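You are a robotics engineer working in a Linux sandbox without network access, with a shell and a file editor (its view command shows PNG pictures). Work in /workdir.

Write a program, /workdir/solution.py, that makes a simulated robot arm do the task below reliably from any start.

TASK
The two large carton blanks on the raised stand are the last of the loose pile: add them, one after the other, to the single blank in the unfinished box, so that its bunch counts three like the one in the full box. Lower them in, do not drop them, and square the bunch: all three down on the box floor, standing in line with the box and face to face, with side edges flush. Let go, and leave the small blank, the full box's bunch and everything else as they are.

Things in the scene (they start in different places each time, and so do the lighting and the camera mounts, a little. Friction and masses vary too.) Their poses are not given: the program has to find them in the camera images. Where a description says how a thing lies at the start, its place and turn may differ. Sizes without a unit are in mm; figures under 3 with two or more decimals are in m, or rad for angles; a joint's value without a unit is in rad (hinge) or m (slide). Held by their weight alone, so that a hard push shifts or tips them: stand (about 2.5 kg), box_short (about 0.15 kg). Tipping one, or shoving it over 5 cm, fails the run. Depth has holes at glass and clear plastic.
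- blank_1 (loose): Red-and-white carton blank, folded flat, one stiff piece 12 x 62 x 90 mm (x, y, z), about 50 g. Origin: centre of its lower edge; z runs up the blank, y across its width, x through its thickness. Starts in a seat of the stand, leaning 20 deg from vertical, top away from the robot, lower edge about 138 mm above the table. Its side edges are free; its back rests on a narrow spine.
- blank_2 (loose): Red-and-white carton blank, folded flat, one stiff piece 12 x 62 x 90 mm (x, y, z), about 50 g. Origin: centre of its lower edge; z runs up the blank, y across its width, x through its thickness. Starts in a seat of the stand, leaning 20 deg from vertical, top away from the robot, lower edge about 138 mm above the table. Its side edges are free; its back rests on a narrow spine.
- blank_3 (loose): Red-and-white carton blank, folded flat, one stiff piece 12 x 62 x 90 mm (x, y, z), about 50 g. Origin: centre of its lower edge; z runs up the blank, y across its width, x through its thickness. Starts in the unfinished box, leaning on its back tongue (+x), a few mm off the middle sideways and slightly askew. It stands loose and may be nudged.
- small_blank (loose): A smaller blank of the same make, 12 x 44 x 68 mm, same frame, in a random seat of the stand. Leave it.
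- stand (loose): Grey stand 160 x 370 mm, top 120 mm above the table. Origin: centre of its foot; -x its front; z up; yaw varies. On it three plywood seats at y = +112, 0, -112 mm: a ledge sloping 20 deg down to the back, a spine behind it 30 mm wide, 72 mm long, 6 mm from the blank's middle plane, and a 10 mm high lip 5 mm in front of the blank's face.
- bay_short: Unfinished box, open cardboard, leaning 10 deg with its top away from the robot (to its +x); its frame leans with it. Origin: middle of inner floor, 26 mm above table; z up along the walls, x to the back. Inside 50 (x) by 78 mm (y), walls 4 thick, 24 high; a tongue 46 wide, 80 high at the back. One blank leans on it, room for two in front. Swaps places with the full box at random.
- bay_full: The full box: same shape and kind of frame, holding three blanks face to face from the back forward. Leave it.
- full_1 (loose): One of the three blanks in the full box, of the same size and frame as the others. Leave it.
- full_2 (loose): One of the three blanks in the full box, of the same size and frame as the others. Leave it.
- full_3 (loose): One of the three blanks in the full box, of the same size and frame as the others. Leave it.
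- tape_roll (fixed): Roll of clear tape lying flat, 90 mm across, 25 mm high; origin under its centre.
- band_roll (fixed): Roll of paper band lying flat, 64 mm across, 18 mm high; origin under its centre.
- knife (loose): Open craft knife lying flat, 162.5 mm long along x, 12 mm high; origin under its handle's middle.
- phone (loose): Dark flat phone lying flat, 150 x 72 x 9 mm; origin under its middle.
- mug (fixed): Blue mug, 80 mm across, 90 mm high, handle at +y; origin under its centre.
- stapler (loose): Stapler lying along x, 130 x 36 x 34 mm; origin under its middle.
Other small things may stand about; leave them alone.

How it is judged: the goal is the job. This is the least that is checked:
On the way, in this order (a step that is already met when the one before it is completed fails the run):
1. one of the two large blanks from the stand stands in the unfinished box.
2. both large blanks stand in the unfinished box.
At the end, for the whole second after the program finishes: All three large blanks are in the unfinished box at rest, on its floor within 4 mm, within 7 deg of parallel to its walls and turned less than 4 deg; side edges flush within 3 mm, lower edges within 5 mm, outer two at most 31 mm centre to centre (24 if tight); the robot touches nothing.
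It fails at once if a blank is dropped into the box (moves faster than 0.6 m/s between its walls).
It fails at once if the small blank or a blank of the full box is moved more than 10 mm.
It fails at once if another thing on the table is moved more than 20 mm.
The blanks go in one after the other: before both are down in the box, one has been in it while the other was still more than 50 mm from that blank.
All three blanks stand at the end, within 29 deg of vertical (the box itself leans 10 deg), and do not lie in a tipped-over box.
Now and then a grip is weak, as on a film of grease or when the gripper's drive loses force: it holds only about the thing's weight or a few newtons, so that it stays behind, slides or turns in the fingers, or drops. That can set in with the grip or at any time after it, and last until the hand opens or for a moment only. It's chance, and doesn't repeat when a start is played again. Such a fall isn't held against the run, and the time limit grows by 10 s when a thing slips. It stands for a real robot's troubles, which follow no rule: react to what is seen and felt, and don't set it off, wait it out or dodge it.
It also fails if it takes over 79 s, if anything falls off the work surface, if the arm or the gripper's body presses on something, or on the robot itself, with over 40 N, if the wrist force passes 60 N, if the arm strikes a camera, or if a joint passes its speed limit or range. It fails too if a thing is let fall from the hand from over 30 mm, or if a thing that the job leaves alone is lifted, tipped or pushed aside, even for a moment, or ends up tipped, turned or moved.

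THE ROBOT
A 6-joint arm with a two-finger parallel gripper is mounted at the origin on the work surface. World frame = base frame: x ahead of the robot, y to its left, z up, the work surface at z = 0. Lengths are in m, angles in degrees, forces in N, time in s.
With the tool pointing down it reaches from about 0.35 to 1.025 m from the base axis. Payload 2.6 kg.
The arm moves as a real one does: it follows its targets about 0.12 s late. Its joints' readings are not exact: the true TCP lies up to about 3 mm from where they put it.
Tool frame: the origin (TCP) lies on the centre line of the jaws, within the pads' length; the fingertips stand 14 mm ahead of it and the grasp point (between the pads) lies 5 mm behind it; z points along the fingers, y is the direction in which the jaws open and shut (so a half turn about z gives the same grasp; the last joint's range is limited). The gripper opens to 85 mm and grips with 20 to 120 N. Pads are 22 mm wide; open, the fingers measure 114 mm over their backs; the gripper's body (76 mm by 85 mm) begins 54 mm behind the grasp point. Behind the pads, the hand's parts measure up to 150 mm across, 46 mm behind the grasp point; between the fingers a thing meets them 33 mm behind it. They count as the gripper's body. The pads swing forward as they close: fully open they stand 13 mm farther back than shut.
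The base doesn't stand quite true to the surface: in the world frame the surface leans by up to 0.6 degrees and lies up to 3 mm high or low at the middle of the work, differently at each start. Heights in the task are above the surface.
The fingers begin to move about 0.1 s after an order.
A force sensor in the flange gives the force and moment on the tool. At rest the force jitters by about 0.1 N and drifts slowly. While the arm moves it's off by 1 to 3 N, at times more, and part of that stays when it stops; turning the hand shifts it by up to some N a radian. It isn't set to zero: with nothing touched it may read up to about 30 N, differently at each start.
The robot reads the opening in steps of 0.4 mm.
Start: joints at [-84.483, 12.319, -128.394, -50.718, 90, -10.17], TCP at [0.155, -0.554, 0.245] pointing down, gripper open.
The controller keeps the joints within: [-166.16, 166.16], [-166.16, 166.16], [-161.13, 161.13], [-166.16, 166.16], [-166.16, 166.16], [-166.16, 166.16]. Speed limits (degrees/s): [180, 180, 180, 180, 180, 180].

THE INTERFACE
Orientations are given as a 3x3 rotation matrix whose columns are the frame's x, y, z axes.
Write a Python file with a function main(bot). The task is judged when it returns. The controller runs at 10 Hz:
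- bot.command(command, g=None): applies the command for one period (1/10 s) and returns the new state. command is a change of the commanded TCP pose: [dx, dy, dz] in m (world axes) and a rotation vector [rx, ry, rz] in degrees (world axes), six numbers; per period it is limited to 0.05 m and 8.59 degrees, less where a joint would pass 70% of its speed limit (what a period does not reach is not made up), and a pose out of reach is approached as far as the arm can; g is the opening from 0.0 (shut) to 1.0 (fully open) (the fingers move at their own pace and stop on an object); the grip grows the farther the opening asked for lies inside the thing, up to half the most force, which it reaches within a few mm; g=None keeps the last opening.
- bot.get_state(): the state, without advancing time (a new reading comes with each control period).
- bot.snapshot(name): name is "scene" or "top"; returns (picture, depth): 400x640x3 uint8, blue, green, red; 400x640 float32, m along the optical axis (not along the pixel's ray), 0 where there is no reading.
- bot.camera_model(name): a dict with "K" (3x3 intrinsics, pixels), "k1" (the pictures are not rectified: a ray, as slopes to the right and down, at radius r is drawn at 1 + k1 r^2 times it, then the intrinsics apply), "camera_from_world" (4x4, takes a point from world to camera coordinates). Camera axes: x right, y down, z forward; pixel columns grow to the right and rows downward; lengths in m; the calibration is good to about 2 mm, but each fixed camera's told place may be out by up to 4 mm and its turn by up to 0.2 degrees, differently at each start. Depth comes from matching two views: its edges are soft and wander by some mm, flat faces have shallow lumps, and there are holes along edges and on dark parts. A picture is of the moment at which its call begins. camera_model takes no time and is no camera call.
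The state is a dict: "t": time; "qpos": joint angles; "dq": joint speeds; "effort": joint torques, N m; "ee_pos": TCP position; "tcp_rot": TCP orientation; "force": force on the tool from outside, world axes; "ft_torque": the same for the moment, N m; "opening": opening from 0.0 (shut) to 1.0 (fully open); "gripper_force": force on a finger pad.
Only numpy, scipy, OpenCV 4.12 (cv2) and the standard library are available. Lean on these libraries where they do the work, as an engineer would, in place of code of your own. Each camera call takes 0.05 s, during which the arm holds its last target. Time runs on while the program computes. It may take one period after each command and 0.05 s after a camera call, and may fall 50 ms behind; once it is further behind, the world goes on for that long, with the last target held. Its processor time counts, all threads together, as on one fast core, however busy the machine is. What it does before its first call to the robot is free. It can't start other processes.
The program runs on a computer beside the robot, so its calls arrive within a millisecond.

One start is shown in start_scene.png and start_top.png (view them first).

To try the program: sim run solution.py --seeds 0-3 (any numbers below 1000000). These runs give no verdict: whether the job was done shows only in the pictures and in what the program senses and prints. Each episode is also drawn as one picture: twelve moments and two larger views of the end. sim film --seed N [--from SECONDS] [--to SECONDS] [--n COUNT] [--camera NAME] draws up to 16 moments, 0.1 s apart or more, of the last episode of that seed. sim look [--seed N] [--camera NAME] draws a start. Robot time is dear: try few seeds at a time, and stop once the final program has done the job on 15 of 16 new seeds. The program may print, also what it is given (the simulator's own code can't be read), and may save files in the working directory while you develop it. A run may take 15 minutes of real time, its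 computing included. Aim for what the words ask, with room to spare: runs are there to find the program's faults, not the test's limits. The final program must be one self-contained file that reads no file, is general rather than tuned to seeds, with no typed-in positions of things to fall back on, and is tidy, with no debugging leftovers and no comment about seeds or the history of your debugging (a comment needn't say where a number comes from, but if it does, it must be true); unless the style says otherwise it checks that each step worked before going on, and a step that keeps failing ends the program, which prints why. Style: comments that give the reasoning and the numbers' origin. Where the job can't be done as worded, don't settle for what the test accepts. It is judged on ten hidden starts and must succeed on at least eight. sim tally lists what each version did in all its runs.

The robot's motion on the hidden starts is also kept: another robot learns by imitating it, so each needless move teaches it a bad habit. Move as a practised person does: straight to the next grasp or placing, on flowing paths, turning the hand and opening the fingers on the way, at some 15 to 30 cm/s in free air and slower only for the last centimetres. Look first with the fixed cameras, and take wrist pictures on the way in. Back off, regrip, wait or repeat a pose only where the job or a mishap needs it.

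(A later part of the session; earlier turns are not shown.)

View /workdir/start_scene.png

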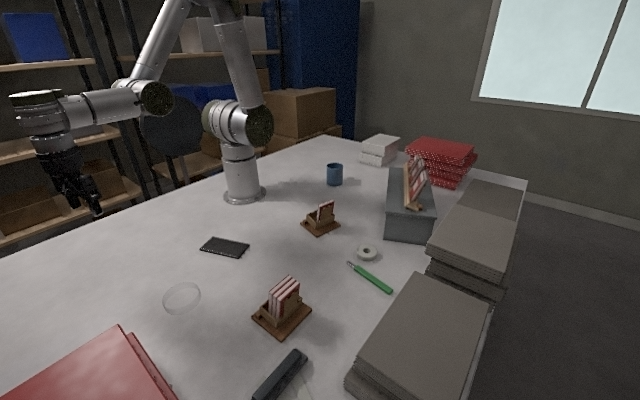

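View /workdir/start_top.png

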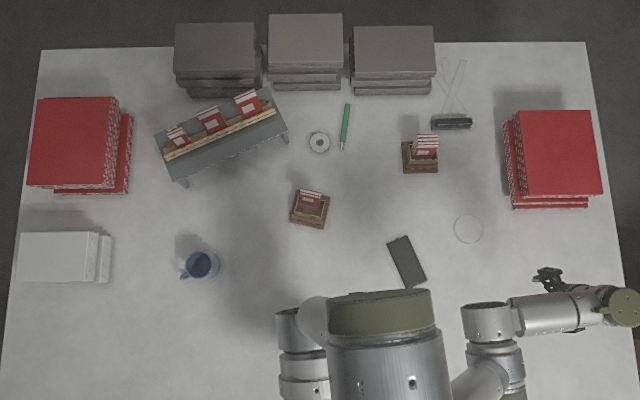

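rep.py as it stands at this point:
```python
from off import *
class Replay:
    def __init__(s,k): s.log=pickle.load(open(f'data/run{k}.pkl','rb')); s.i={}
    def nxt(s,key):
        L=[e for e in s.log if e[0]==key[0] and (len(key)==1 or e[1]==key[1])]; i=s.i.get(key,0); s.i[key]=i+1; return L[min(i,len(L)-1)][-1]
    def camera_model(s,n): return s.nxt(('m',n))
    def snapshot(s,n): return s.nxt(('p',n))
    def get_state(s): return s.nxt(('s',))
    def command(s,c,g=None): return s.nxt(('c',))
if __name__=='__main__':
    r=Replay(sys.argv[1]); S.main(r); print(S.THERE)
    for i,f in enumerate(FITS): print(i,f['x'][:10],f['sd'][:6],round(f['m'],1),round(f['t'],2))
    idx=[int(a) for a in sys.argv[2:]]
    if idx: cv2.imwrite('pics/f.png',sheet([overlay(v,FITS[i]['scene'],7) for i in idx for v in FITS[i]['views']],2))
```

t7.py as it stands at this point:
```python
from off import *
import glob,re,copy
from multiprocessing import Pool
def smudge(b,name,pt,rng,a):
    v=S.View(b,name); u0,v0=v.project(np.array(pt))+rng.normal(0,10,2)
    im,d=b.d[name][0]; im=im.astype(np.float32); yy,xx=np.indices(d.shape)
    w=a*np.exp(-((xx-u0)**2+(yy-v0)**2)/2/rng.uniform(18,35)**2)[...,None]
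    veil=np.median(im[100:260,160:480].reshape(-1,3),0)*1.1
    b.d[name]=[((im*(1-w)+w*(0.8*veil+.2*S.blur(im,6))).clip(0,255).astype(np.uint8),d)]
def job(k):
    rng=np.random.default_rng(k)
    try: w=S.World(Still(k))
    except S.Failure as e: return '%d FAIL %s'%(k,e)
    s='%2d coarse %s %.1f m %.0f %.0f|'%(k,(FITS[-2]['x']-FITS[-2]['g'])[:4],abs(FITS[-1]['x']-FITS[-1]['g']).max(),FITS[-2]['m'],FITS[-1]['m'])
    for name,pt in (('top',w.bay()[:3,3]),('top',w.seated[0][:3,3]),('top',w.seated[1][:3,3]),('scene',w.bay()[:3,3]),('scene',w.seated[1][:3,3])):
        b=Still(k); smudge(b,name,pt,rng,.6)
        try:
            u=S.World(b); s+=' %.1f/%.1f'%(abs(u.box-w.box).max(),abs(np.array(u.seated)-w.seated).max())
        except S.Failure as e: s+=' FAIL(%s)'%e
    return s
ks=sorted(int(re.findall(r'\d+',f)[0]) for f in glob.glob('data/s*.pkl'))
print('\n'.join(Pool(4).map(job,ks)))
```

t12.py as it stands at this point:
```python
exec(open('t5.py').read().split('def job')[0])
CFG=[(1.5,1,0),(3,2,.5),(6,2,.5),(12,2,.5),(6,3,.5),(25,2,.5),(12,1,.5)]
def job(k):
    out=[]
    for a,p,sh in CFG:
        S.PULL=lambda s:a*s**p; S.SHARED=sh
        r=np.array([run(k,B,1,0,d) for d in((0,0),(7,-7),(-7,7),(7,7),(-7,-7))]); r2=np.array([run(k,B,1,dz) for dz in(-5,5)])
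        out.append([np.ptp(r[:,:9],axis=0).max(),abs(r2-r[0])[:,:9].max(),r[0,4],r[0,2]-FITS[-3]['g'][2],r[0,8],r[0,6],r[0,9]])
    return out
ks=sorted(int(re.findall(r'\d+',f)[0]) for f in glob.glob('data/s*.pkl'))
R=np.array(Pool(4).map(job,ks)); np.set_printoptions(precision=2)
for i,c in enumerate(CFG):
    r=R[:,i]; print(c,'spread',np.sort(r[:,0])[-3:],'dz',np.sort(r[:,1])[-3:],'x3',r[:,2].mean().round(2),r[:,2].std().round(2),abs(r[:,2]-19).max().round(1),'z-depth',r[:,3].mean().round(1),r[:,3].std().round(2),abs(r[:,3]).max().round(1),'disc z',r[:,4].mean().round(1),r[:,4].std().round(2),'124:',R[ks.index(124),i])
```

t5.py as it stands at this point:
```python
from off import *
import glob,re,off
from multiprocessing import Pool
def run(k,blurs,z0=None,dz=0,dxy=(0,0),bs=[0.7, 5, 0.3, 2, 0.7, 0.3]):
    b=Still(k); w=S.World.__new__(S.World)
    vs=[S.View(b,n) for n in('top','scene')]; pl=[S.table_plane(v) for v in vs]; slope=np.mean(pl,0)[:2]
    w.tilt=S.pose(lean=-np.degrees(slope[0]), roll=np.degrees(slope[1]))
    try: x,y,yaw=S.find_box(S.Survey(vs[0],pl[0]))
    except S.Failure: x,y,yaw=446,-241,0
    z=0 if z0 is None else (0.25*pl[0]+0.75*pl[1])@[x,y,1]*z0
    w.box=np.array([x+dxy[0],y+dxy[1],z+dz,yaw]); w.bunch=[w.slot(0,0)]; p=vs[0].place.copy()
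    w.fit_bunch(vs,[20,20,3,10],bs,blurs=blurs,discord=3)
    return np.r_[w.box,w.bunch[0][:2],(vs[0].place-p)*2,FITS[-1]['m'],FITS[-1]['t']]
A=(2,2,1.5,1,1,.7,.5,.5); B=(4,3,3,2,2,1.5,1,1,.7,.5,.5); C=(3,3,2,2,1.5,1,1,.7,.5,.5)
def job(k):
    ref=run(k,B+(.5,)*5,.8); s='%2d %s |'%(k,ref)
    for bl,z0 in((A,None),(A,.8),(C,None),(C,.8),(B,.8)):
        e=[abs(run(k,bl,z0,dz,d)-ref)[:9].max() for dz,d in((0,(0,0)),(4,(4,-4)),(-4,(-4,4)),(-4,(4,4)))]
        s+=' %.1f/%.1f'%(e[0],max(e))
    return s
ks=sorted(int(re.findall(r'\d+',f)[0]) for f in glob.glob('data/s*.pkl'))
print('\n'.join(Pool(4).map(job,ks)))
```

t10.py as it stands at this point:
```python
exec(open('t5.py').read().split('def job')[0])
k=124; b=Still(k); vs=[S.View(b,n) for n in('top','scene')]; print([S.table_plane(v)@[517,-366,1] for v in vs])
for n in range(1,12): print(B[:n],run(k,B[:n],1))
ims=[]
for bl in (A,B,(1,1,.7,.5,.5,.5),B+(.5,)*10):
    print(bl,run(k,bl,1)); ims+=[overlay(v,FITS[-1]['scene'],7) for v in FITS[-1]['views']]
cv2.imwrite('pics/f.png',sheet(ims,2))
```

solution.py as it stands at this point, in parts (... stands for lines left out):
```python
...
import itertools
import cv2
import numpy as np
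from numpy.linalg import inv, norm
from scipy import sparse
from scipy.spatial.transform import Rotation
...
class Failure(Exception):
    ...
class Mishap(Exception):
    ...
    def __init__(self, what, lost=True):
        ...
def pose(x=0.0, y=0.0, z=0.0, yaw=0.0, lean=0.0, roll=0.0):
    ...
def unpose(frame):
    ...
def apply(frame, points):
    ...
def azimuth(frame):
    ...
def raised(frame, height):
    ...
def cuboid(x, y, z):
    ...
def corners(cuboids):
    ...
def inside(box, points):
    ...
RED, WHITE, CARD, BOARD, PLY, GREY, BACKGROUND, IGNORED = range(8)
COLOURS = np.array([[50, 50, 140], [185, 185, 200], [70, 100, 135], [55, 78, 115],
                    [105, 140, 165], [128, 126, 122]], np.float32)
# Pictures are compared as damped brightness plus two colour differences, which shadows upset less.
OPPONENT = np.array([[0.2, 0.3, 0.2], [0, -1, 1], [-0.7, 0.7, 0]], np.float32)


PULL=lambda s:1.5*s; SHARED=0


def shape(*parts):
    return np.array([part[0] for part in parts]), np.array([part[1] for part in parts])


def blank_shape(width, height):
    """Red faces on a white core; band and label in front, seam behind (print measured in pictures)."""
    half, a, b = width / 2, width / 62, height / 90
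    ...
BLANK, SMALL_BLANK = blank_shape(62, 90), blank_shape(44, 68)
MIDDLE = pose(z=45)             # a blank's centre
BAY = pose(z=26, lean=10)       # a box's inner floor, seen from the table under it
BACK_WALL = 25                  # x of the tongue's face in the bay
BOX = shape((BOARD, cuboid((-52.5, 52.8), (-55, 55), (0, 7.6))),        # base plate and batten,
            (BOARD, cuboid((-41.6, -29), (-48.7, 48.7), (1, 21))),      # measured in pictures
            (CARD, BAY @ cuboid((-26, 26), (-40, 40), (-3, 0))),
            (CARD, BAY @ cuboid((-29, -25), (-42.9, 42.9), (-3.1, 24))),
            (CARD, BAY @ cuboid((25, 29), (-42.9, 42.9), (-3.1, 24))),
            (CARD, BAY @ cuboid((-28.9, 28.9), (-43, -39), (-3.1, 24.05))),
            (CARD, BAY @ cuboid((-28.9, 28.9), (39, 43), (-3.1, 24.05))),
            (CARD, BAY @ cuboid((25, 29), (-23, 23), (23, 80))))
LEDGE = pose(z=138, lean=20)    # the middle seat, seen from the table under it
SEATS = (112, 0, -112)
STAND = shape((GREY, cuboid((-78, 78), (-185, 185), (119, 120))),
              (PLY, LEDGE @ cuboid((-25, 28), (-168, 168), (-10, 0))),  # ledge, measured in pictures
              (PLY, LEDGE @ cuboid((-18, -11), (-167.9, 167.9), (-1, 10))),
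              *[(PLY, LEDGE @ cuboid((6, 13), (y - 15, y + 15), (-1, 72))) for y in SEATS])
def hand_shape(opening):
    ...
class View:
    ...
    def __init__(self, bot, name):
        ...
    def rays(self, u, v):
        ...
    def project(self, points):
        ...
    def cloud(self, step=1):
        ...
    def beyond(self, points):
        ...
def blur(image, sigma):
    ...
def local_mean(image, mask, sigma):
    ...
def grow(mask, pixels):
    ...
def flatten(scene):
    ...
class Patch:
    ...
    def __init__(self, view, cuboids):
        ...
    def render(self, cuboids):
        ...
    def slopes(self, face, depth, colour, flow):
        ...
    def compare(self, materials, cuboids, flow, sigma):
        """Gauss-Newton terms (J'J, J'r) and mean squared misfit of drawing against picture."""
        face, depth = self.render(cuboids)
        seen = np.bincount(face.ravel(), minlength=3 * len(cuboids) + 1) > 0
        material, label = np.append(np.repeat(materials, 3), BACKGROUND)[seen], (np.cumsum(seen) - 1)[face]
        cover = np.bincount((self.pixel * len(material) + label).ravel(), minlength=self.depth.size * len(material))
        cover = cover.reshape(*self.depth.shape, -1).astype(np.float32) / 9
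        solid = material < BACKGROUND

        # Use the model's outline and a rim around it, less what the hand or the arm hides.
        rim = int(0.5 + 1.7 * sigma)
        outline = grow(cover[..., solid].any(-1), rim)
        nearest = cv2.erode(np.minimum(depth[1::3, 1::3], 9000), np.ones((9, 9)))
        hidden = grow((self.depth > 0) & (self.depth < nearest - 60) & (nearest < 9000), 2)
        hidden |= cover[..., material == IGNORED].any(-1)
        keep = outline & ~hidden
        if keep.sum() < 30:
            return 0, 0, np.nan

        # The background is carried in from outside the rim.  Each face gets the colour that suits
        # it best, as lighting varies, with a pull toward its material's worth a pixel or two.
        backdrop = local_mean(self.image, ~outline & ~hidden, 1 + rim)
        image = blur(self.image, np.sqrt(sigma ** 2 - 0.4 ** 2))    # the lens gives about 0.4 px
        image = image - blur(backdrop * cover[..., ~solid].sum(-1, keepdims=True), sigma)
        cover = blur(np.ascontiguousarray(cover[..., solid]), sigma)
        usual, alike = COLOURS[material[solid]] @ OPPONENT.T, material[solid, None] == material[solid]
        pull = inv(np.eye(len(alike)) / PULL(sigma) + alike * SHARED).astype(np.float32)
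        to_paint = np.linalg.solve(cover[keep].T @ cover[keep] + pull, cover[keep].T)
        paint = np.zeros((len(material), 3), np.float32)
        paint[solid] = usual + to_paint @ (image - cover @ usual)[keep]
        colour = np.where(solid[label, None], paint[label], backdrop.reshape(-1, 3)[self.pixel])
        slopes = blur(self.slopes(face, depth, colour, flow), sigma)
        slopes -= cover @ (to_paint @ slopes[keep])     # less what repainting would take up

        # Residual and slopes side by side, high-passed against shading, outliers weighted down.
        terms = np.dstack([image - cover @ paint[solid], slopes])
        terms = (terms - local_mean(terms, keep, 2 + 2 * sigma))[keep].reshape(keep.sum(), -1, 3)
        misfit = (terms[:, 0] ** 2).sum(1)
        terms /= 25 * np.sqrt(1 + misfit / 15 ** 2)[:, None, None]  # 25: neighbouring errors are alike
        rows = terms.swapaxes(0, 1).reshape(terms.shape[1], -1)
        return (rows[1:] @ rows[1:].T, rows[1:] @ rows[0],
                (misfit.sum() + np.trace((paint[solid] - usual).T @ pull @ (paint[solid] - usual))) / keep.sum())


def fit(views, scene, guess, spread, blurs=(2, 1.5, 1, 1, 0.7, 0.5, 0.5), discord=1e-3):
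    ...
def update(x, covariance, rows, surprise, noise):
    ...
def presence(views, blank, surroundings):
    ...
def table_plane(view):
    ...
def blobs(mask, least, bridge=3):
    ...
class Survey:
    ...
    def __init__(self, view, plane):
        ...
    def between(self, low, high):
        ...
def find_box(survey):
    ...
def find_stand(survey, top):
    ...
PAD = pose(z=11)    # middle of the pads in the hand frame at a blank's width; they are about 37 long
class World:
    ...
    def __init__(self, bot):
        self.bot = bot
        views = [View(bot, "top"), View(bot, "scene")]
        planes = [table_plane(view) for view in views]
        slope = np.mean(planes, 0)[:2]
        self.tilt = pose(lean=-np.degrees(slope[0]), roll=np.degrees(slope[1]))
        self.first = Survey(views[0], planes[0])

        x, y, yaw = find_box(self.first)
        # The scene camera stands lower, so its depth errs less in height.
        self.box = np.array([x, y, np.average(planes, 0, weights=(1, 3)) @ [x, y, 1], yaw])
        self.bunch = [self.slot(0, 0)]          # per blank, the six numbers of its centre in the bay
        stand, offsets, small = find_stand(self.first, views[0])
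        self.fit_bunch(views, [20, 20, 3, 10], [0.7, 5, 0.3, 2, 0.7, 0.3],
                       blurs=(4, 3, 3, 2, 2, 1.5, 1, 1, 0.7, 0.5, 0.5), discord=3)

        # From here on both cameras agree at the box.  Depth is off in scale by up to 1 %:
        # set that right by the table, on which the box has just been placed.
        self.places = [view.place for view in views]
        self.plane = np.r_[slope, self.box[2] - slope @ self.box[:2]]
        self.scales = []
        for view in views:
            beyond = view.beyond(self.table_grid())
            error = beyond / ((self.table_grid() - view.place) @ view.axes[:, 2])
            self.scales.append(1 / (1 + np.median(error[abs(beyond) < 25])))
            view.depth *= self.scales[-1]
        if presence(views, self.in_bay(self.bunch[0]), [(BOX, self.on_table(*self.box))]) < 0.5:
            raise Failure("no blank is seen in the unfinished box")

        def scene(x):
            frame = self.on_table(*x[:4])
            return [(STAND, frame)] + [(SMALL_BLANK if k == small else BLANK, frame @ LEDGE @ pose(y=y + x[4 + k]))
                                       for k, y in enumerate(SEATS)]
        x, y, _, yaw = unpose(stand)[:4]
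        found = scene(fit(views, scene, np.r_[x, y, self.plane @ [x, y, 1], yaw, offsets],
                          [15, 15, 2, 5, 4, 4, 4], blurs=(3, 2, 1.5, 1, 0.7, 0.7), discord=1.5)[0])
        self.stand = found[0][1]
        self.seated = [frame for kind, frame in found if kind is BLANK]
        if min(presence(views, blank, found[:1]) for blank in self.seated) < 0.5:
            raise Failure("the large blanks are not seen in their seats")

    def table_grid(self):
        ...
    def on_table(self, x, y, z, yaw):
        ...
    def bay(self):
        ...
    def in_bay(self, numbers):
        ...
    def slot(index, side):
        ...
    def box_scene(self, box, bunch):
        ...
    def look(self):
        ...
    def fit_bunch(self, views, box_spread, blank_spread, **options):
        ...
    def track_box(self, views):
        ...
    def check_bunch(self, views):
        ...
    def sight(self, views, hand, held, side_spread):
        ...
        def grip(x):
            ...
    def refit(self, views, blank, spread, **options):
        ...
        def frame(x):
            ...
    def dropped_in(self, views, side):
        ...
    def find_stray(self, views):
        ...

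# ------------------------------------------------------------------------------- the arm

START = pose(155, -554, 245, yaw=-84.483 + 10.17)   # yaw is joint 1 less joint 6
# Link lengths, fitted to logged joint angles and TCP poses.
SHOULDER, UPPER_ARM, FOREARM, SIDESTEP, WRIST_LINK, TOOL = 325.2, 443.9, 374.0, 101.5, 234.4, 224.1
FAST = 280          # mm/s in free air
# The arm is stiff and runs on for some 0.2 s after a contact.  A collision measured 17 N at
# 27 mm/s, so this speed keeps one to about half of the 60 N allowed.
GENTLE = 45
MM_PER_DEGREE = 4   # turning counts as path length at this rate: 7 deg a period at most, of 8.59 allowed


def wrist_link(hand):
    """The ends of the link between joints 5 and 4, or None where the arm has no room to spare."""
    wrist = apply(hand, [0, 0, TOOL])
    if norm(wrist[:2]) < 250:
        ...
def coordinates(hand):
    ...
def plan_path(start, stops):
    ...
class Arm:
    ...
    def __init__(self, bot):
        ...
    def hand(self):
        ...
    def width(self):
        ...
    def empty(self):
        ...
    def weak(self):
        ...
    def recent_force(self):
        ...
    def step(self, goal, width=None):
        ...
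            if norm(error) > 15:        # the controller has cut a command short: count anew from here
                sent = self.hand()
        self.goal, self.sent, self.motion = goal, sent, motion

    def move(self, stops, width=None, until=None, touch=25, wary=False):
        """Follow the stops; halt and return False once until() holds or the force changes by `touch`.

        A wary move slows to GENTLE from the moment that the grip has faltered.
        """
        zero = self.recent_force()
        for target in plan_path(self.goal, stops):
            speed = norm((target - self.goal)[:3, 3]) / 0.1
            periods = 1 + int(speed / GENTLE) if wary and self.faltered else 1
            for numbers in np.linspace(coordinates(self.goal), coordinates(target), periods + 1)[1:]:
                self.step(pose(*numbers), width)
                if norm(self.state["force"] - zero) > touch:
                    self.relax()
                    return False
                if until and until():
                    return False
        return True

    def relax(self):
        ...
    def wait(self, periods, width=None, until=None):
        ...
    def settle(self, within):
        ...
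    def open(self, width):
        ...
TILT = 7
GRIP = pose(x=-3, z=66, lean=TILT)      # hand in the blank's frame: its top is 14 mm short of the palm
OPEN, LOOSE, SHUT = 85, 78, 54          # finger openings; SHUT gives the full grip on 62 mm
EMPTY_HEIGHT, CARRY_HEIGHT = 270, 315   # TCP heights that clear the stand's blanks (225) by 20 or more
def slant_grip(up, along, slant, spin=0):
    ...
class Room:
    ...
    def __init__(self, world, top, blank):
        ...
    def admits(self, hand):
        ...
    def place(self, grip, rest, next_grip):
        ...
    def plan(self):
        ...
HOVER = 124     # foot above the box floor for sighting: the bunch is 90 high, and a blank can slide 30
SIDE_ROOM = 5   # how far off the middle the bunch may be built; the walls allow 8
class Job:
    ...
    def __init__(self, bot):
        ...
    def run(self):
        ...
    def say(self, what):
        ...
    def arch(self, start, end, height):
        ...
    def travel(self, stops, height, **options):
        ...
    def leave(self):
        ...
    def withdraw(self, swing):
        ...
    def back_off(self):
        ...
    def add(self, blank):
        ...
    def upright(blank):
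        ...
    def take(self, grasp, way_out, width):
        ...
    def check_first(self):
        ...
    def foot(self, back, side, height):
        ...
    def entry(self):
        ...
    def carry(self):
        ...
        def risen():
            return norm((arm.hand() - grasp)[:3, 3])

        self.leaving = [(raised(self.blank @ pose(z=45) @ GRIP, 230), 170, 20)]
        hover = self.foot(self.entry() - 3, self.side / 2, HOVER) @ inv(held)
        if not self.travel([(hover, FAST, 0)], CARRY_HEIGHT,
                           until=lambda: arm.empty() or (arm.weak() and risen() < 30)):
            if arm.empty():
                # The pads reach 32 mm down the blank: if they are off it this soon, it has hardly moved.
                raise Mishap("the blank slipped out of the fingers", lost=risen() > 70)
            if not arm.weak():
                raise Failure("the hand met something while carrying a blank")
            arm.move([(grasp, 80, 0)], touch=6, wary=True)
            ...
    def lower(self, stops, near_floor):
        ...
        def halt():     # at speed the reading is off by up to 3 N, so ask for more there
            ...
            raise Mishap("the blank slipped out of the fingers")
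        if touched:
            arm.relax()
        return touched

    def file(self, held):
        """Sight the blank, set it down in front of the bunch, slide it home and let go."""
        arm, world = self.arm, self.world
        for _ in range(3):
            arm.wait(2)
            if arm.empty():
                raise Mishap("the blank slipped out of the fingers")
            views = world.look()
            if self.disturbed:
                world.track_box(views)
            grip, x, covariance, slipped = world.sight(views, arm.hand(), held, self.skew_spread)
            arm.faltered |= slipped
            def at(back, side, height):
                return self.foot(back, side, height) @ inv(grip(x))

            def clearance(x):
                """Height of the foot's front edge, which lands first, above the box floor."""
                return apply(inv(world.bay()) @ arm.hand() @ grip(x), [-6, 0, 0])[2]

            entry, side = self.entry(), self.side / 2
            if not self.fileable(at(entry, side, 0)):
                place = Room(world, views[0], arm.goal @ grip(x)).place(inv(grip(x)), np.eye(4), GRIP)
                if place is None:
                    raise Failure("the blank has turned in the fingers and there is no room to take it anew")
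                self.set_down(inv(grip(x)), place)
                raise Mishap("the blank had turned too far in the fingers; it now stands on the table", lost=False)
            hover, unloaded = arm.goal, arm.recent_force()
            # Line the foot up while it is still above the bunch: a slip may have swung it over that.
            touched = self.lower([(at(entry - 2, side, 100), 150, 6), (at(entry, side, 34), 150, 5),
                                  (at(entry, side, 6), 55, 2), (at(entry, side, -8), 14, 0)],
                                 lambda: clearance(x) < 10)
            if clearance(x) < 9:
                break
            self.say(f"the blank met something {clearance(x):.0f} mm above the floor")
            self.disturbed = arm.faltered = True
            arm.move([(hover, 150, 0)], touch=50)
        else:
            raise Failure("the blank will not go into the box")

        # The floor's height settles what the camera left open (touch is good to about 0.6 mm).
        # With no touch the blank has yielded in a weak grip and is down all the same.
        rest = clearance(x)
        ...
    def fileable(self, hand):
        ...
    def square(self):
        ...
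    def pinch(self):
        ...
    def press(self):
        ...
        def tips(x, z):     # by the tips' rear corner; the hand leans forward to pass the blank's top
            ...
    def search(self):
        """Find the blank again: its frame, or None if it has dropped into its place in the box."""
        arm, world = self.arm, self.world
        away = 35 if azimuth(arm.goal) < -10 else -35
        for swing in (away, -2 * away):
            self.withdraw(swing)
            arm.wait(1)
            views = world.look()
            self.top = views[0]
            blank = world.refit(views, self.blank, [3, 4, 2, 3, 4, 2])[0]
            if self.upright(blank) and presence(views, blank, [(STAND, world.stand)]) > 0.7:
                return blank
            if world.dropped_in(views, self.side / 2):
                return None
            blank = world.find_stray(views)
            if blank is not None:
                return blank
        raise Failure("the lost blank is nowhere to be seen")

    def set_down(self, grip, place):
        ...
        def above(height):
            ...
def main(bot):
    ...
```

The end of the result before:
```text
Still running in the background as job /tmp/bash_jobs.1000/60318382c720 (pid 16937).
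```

```bash
cat /tmp/bash_jobs.1000/60318382c720/stdout /tmp/bash_jobs.1000/60318382c720/stderr | tail; ps aux --sort=-%mem | head -8; free -m
```

```text
USER       PID %CPU %MEM    VSZ   RSS TTY      STAT START   TIME COMMAND
               total        used        free      shared  buff/cache   available
Mem:            8009        5208        2907          13          66        2800
Swap:              0           0           0
```

```bash
kill -- -$(cat /tmp/bash_jobs.1000/60318382c720/pid); cd /workdir && export OMP_NUM_THREADS=1 OPENBLAS_NUM_THREADS=1 && sed -i 's/^        S.PULL=lambda/        FITS.clear(); S.PULL=lambda/' t12.py && time timeout 900 python t12.py
```

```text
(1.5, 1, 0) spread [0.23 0.4  1.54] dz [1.57 1.63 1.71] x3 18.9 0.22 1.2 z-depth -0.3 1.65 6.4 disc z -1.0 1.01 124: [ 1.54  1.44 17.83  6.41  2.28  1.34 11.22]
(3, 2, 0.5) spread [0.31 0.51 4.73] dz [1.6  1.64 3.15] x3 18.92 0.16 0.4 z-depth -0.4 1.43 3.5 disc z -1.0 0.92 124: [ 4.73  3.15 18.77  3.37  0.7  -3.98 10.87]
(6, 2, 0.5) spread [0.23 1.24 2.35] dz [1.61 1.65 2.58] x3 18.93 0.17 0.4 z-depth -0.4 1.39 3.5 disc z -1.0 0.93 124: [ 2.35  2.58 19.05  2.69  0.17 -5.3  10.95]
(12, 2, 0.5) spread [0.19 0.54 3.24] dz [1.69 1.76 3.26] x3 18.92 0.18 0.4 z-depth -0.4 1.38 3.6 disc z -1.1 0.95 124: [ 0.54  1.76 19.16  2.45 -0.25 -5.84 11.17]
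(6, 3, 0.5) spread [0.27 1.   2.98] dz [1.64 2.09 2.11] x3 18.93 0.18 0.5 z-depth -0.4 1.37 3.5 disc z -1.0 0.91 124: [ 1.    2.09 19.11  2.2  -0.29 -6.17 10.62]
(25, 2, 0.5) spread [0.21 0.29 3.51] dz [1.65 1.65 4.14] x3 18.9 0.22 0.6 z-depth -0.6 1.36 3.7 disc z -1.2 1.01 124: [ 0.19  1.56 19.26  2.16 -0.5  -6.32 11.51]
(12, 1, 0.5) spread [0.15 1.23 1.91] dz [1.63 1.64 2.16] x3 18.89 0.19 0.5 z-depth -0.5 1.39 3.7 disc z -1.1 0.99 124: [ 1.91  2.16 19.11  2.71 -0.37 -5.4  11.59]

real	3m32.583s
user	13m1.499s
sys	0m16.480s
```

```bash
cd /workdir && export OMP_NUM_THREADS=1 OPENBLAS_NUM_THREADS=1 && cat > t13.py <<'E'
exec(open('t5.py').read().split('def job')[0])
S.PULL=lambda s:10*s*s; S.SHARED=.5
def job(k):
    FITS.clear(); r=np.array([run(k,B,1,0,d) for d in((0,0),(7,-7),(-7,7),(7,7),(-7,-7))]); return np.ptp(r[:,:9],axis=0).max(),k,r
ks=sorted(int(re.findall(r'\d+',f)[0]) for f in glob.glob('data/s*.pkl'))
R=sorted(Pool(4).map(job,ks),key=lambda t:-t[0]); ims=[]
for s,k,r in R[:3]:
    print(k,s,'\n',r)
for k in {124,R[0][1],R[1][1],45}:
    run(k,B,1); ims+=[overlay(v,FITS[-1]['scene'],7) for v in FITS[-1]['views']]
cv2.imwrite('pics/f.png',sheet(ims,2))
E
timeout 600 python t13.py
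```

View /workdir/pics/f.png

```text
27 3.048261536917096 
 [[ 452.   -99.9    3.5  -17.2   19.4    5.1    0.3    2.5   -2.8   10.1    0.3]
 [ 452.3 -100.     3.4  -17.1   19.2    5.1    0.1    2.5   -2.6   10.1    0.3]
 [ 449.2  -98.5    1.2  -17.2   19.5    4.9    2.8    3.    -2.4   11.7    0.3]
 [ 452.2 -100.     3.4  -17.1   19.2    5.1    0.1    2.5   -2.6   10.1    0.3]
 [ 450.2  -99.     2.1  -17.2   19.6    4.9    1.8    2.8   -2.7   11.9    0.3]]
124 0.9997114611114171 
 [[ 513.8 -364.6   -0.1  -10.6   19.2   -0.1   -5.8    3.1   -0.2   11.1    0.4]
 [ 514.3 -364.8    0.3  -10.6   19.    -0.1   -4.9    2.7    0.3   11.2    0.3]
 [ 513.7 -364.6   -0.1  -10.6   19.2   -0.1   -5.9    3.1   -0.3   11.1    0.3]
 [ 513.8 -364.6   -0.   -10.6   19.1   -0.1   -5.7    3.1   -0.2   11.1    0.3]
 [ 513.8 -364.6   -0.1  -10.6   19.2   -0.1   -5.9    3.1   -0.2   11.1    0.4]]
105 0.16359640011023657 
 [[ 451.6 -371.3    5.4    3.7   18.9   -1.7   -7.5   -8.7    1.7    8.1    0.3]
 [ 451.6 -371.3    5.4    3.7   18.9   -1.7   -7.4   -8.7    1.8    8.1    0.3]
 [ 451.5 -371.3    5.3    3.7   18.9   -1.8   -7.5   -8.6    1.6    8.1    0.3]
 [ 451.6 -371.3    5.3    3.7   18.9   -1.7   -7.5   -8.6    1.7    8.1    0.3]
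 [ 451.6 -371.3    5.4    3.7   18.9   -1.7   -7.4   -8.7    1.7    8.1    0.4]]
```

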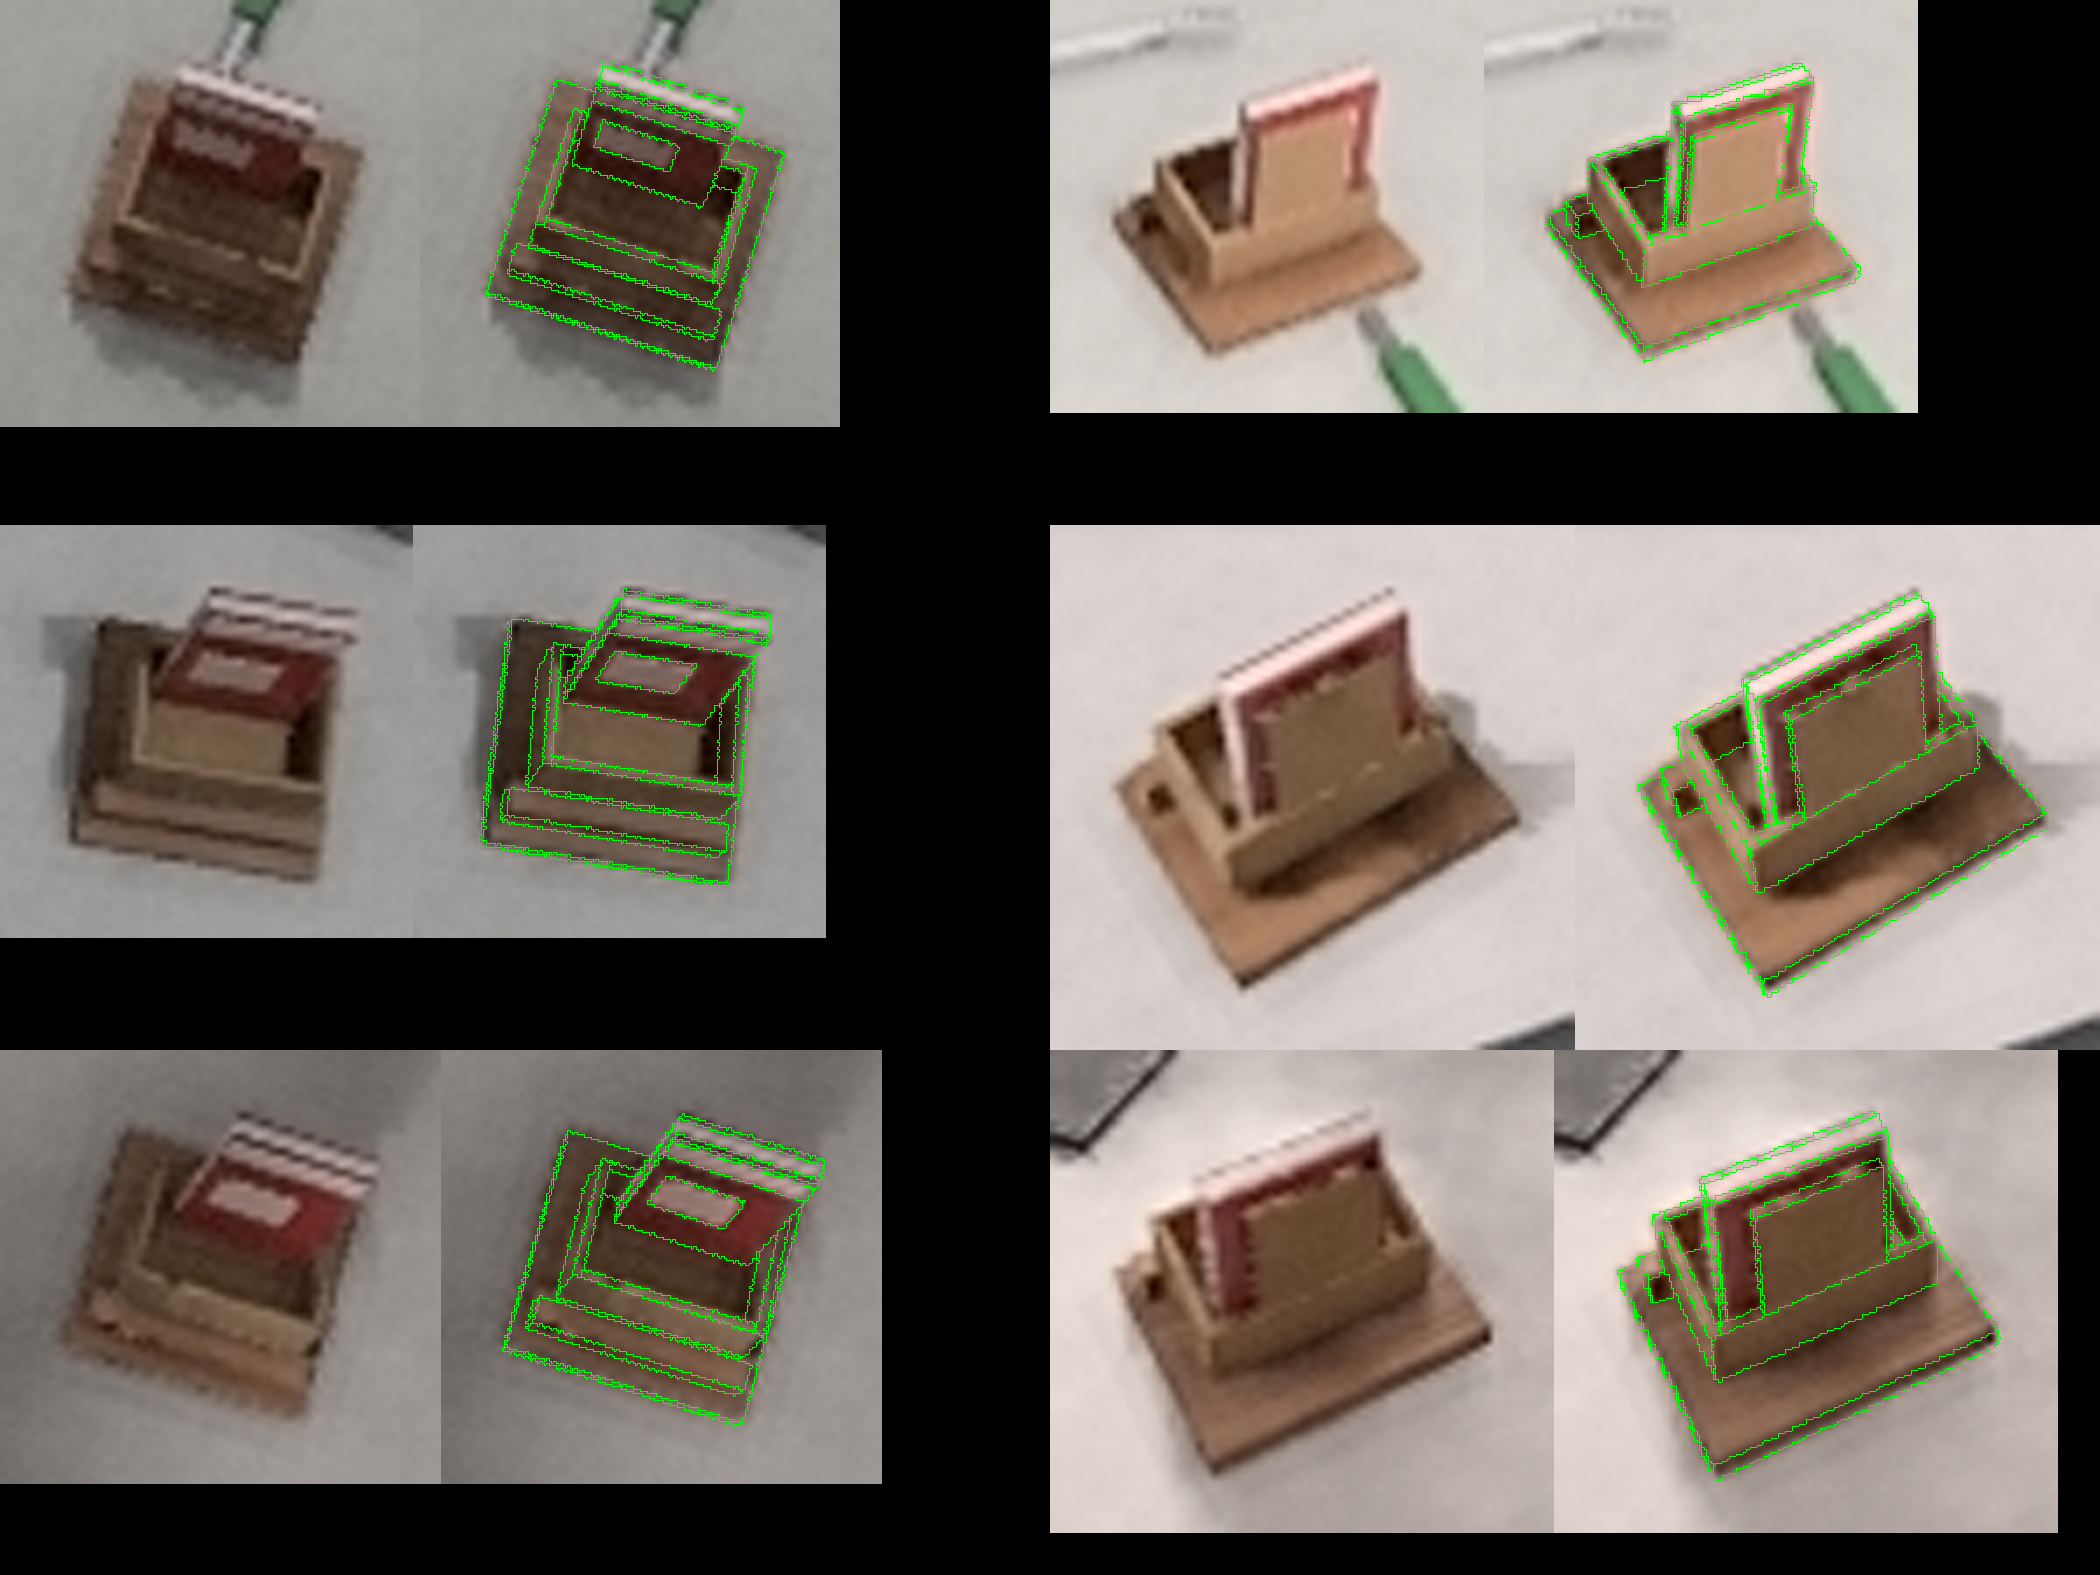

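```bash
cd /workdir && export OMP_NUM_THREADS=1 OPENBLAS_NUM_THREADS=1 && sed -i 's/blurs=(4, 3, 3, 2, 2, 1.5, 1, 1, 0.7, 0.5, 0.5), discord=3/blurs=(4, 3, 3, 2, 2, 1.5, 1.5, 1, 1, 1, 0.7, 0.7, 0.5, 0.5), discord=3/' solution.py && cat > t14.py <<'E'
from rep import *
from multiprocessing import Pool
inv=np.linalg.inv
CFG=[(1.5,1,0),(5,2,.5),(10,2,.5),(6,3,.5)]
def hand(st):
    f=S.pose(*st['ee_pos']*1e3); f[:3,:3]=st['tcp_rot']*[1,-1,-1]; return f
def one(k):
    r=Replay(k); w=S.World(r); log=r.log; idx=[i for i,e in enumerate(log) if e[0]=='p' and e[1]=='scene'][1:]; sights=[]; skew,sp=0,3; side=w.bunch[0][1]
    for n,i in enumerate(idx):
        st=[e for e in log[:i] if e[0]=='c'][-1][3]; v=w.look(); H=hand(st)
        if st['gripper_force']>30 and np.linalg.norm((H-w.bay())[:2,3])<60:
            g,x,c,sl=w.sight(v,H,S.pose(y=skew)@inv(S.GRIP),sp)
            after=[e[3] for e in log[i:] if e[0]=='c'][:60]; f0=st['force'][2]; rest=np.nan
            for a,b in zip(after,after[1:]):
                if a['gripper_force']<40: break
                if a['force'][2]-f0>3.5: rest=S.apply(inv(w.bay())@hand(b)@g(x),[-6,0,0])[2]; break
            sights.append(np.r_[rest,x[[0,1,2,4]],sl]); skew=(g(x)@S.GRIP@S.PAD)[1,3]; sp=1
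            if not rest>20 and len(w.bunch)<3: w.bunch.append(w.slot(len(w.bunch),side))
        else:
            w.check_bunch(v)
            if len(w.bunch)==3: return sights,np.array(w.bunch)
def job(k):
    out=[]
    for a,p,sh in CFG:
        FITS.clear(); S.PULL=lambda s:a*s**p; S.SHARED=sh; out.append(one(k))
    return out
ks=[9,12,13,14,16,17,19,22,25,28,29,30,31,32,34,41,45,105,124]
R=Pool(4).map(job,ks); np.set_printoptions(precision=2)
for i,c in enumerate(CFG):
    s=np.concatenate([r[i][0] for r in R]); ok=abs(s[:,0])<20; b=np.array([r[i][1] for r in R]); d=b-[S.World.slot(n,0) for n in range(3)]; d[:,:,1]-=d[:,:,1].mean(1,keepdims=True)
    print(c,'rest',s[ok,0].mean().round(2),s[ok,0].std().round(2),abs(s[ok,0]).max().round(1),'slipped',s[:,5].sum(),'of',len(s),'bunch rms',np.sqrt((d**2).mean((0,1))),'max',abs(d).max((0,1)))
    print(np.array(R[-1][i][0]))
E
time timeout 900 python t14.py
```

```text
(1.5, 1, 0) rest 0.32 1.89 5.1 slipped 7.0 of 42 bunch rms [0.35 0.19 0.25 0.32 0.42 0.22] max [1.15 0.5  0.58 1.06 1.68 0.77]
[[ 86.7    0.98   3.59  -7.93  -0.33   0.  ]
 [ -2.19  -0.72   0.81 -12.05  -2.9    1.  ]
 [ 85.2    0.28  -0.18  -7.75  -0.32   0.  ]
 [ -3.39   0.26   0.11  -7.37   0.38   0.  ]]
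(5, 2, 0.5) rest 0.6 1.77 5.0 slipped 7.0 of 42 bunch rms [0.36 0.21 0.24 0.31 0.48 0.22] max [1.38 0.51 0.63 1.11 1.99 0.7 ]
[[ 91.09   2.22   3.26  -7.15  -1.02   0.  ]
 [  2.32   1.08   0.6  -11.03  -3.27   1.  ]
 [ 89.79   1.54  -0.08  -6.82  -1.07   0.  ]
 [  0.87   1.57   0.14  -6.69  -0.16   0.  ]]
(10, 2, 0.5) rest 0.59 1.75 4.9 slipped 7.0 of 42 bunch rms [0.34 0.21 0.24 0.3  0.47 0.22] max [1.39 0.52 0.63 1.07 1.96 0.75]
[[ 91.08   2.22   3.3   -7.13  -1.01   0.  ]
 [  2.07   0.89   0.67 -11.26  -3.28   1.  ]
 [ 89.63   1.4   -0.06  -6.94  -1.08   0.  ]
 [  0.75   1.47   0.1   -6.78  -0.17   0.  ]]
(6, 3, 0.5) rest 0.59 1.8 5.0 slipped 7.0 of 42 bunch rms [0.37 0.22 0.24 0.31 0.48 0.22] max [1.38 0.51 0.61 1.09 1.96 0.71]
[[ 91.29   2.37   3.28  -7.13  -0.96   0.  ]
 [  2.2    1.03   0.67 -11.32  -3.19   1.  ]
 [ 89.89   1.51  -0.11  -6.89  -1.13   0.  ]
 [  1.05   1.64   0.1   -6.68  -0.18   0.  ]]

real	0m43.123s
user	2m11.467s
sys	0m3.293s
```

```bash
cd /workdir && export OMP_NUM_THREADS=1 OPENBLAS_NUM_THREADS=1 && python - <<'E'
s=open('solution.py').read()
def rep(a,b):
    global s
    assert s.count(a)==1,a
    s=s.replace(a,b)
rep("PULL=lambda s:1.5*s; SHARED=0\n\n\n","")
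rep('''        # The background is carried in from outside the rim.  Each face gets the colour that suits
        # it best, as lighting varies, with a pull toward its material's worth a pixel or two.
''','''        # The background is carried in from outside the rim.  Lighting varies, so each face gets the
        # colour that suits it best, but with a pull toward one shared by its material, worth about
        # a blur spot's area: else a thin face on the outline could take on the table's colour.
''')
rep("inv(np.eye(len(alike)) / PULL(sigma) + alike * SHARED)","inv(np.eye(len(alike)) / (10 * sigma ** 2) + alike / 2)")
rep('''        return (rows[1:] @ rows[1:].T, rows[1:] @ rows[0],
                (misfit.sum() + np.trace((paint[solid] - usual).T @ pull @ (paint[solid] - usual))) / keep.sum())
''','''        tint = paint[solid] - usual
        return rows[1:] @ rows[1:].T, rows[1:] @ rows[0], (misfit.sum() + np.vdot(tint, pull @ tint)) / keep.sum()
''')
rep('''# The arm is stiff and runs on for some 0.2 s after a contact.  A collision measured 17 N at
# 27 mm/s, so this speed keeps one to about half of the 60 N allowed.
GENTLE = 45
''','''# The arm is stiff and runs on for some 0.2 s after a contact: collisions measured about 0.6 N for
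# each mm/s, of 60 N allowed.  Hence these speeds where a blank might meet something, and where it is
# likely to.
CAREFUL, GENTLE = 60, 45
''')
rep("arm.move([(grasp, 80, 0)], touch=6, wary=True)","arm.move([(grasp, GENTLE, 0)], until=arm.empty, touch=6)")
rep('''        arm, world = self.arm, self.world
        for _ in range(3):
            arm.wait(2)
''','''        arm, world, dodge = self.arm, self.world, 0
        for _ in range(3):
            arm.wait(2)
''')
rep("entry, side = self.entry(), self.side / 2","entry, side = self.entry() + dodge, self.side / 2")
old=s[s.index("            # Line the foot up while"):s.index("            if clearance(x) < 9:")]
rep(old,'''            # Line the foot up while it is still above the bunch, as a slip may have swung it over that.
            # Ease it past the bunch's top (90) and the walls' (24), and feel for the floor.
            touched = self.lower([(at(entry - 2, side, 100), 150, 4), (at(entry - 2, side, 82), CAREFUL, 4),
                                  (at(entry, side, 32), 150, 4), (at(entry, side, 6), CAREFUL, 2),
                                  (at(entry, side, -8), 14, 0)], lambda: clearance(x) < 10)
''')
rep('''            self.disturbed = arm.faltered = True
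''','''            dodge += -5 if clearance(x) > 60 else 5     # away from the bunch, or from the front wall
            self.disturbed = arm.faltered = True
''')
rep("A wary move slows to GENTLE from the moment","A wary move slows to GENTLE or less from the moment")
open('solution.py','w').write(s)
E
sed -i 's/\bdodge\b/shift/g' solution.py; grep -n "shift" solution.py | tail -5; awk 'length>116{print FNR": "length}' solution.py; timeout 900 python t7.py > t7.txt; grep -c FAIL t7.txt; grep -E " [1-9][0-9]*\.[0-9]/|/[1-9][0-9]*\.[0-9]" t7.txt; cat tlost.py | head -30
```

```text
905:                shift, turn = run / distance, (run + climb) / (distance + 2 * climb)    # shares of the way
906:                corner = here + (there - here) * np.repeat([shift, turn], 3)
1042:        arm, world, shift = self.arm, self.world, 0
1060:            entry, side = self.entry() + shift, self.side / 2
1076:            shift += -5 if clearance(x) > 60 else 5     # away from the bunch, or from the front wall
0
from tsight import *
ims=[]
for k in sys.argv[1:]:
    b=Snap(k); w=S.World(b); b.i=1; v=w.look(); B=w.find_stray(v); print(k,None if B is None else (S.unpose(B),B[2,:3]),[round(f['m'],1) for f in FITS[-8:]])
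    r=[cv2.resize(a.bgr.astype(np.uint8),None,fx=1.3,fy=1.3) for a in v]
    if B is not None: r+=[sheet([overlay(a,[(S.BLANK,B)],4) for a in v])]
    ims+=r
cv2.imwrite('pics/f.png',sheet(ims,3))
```

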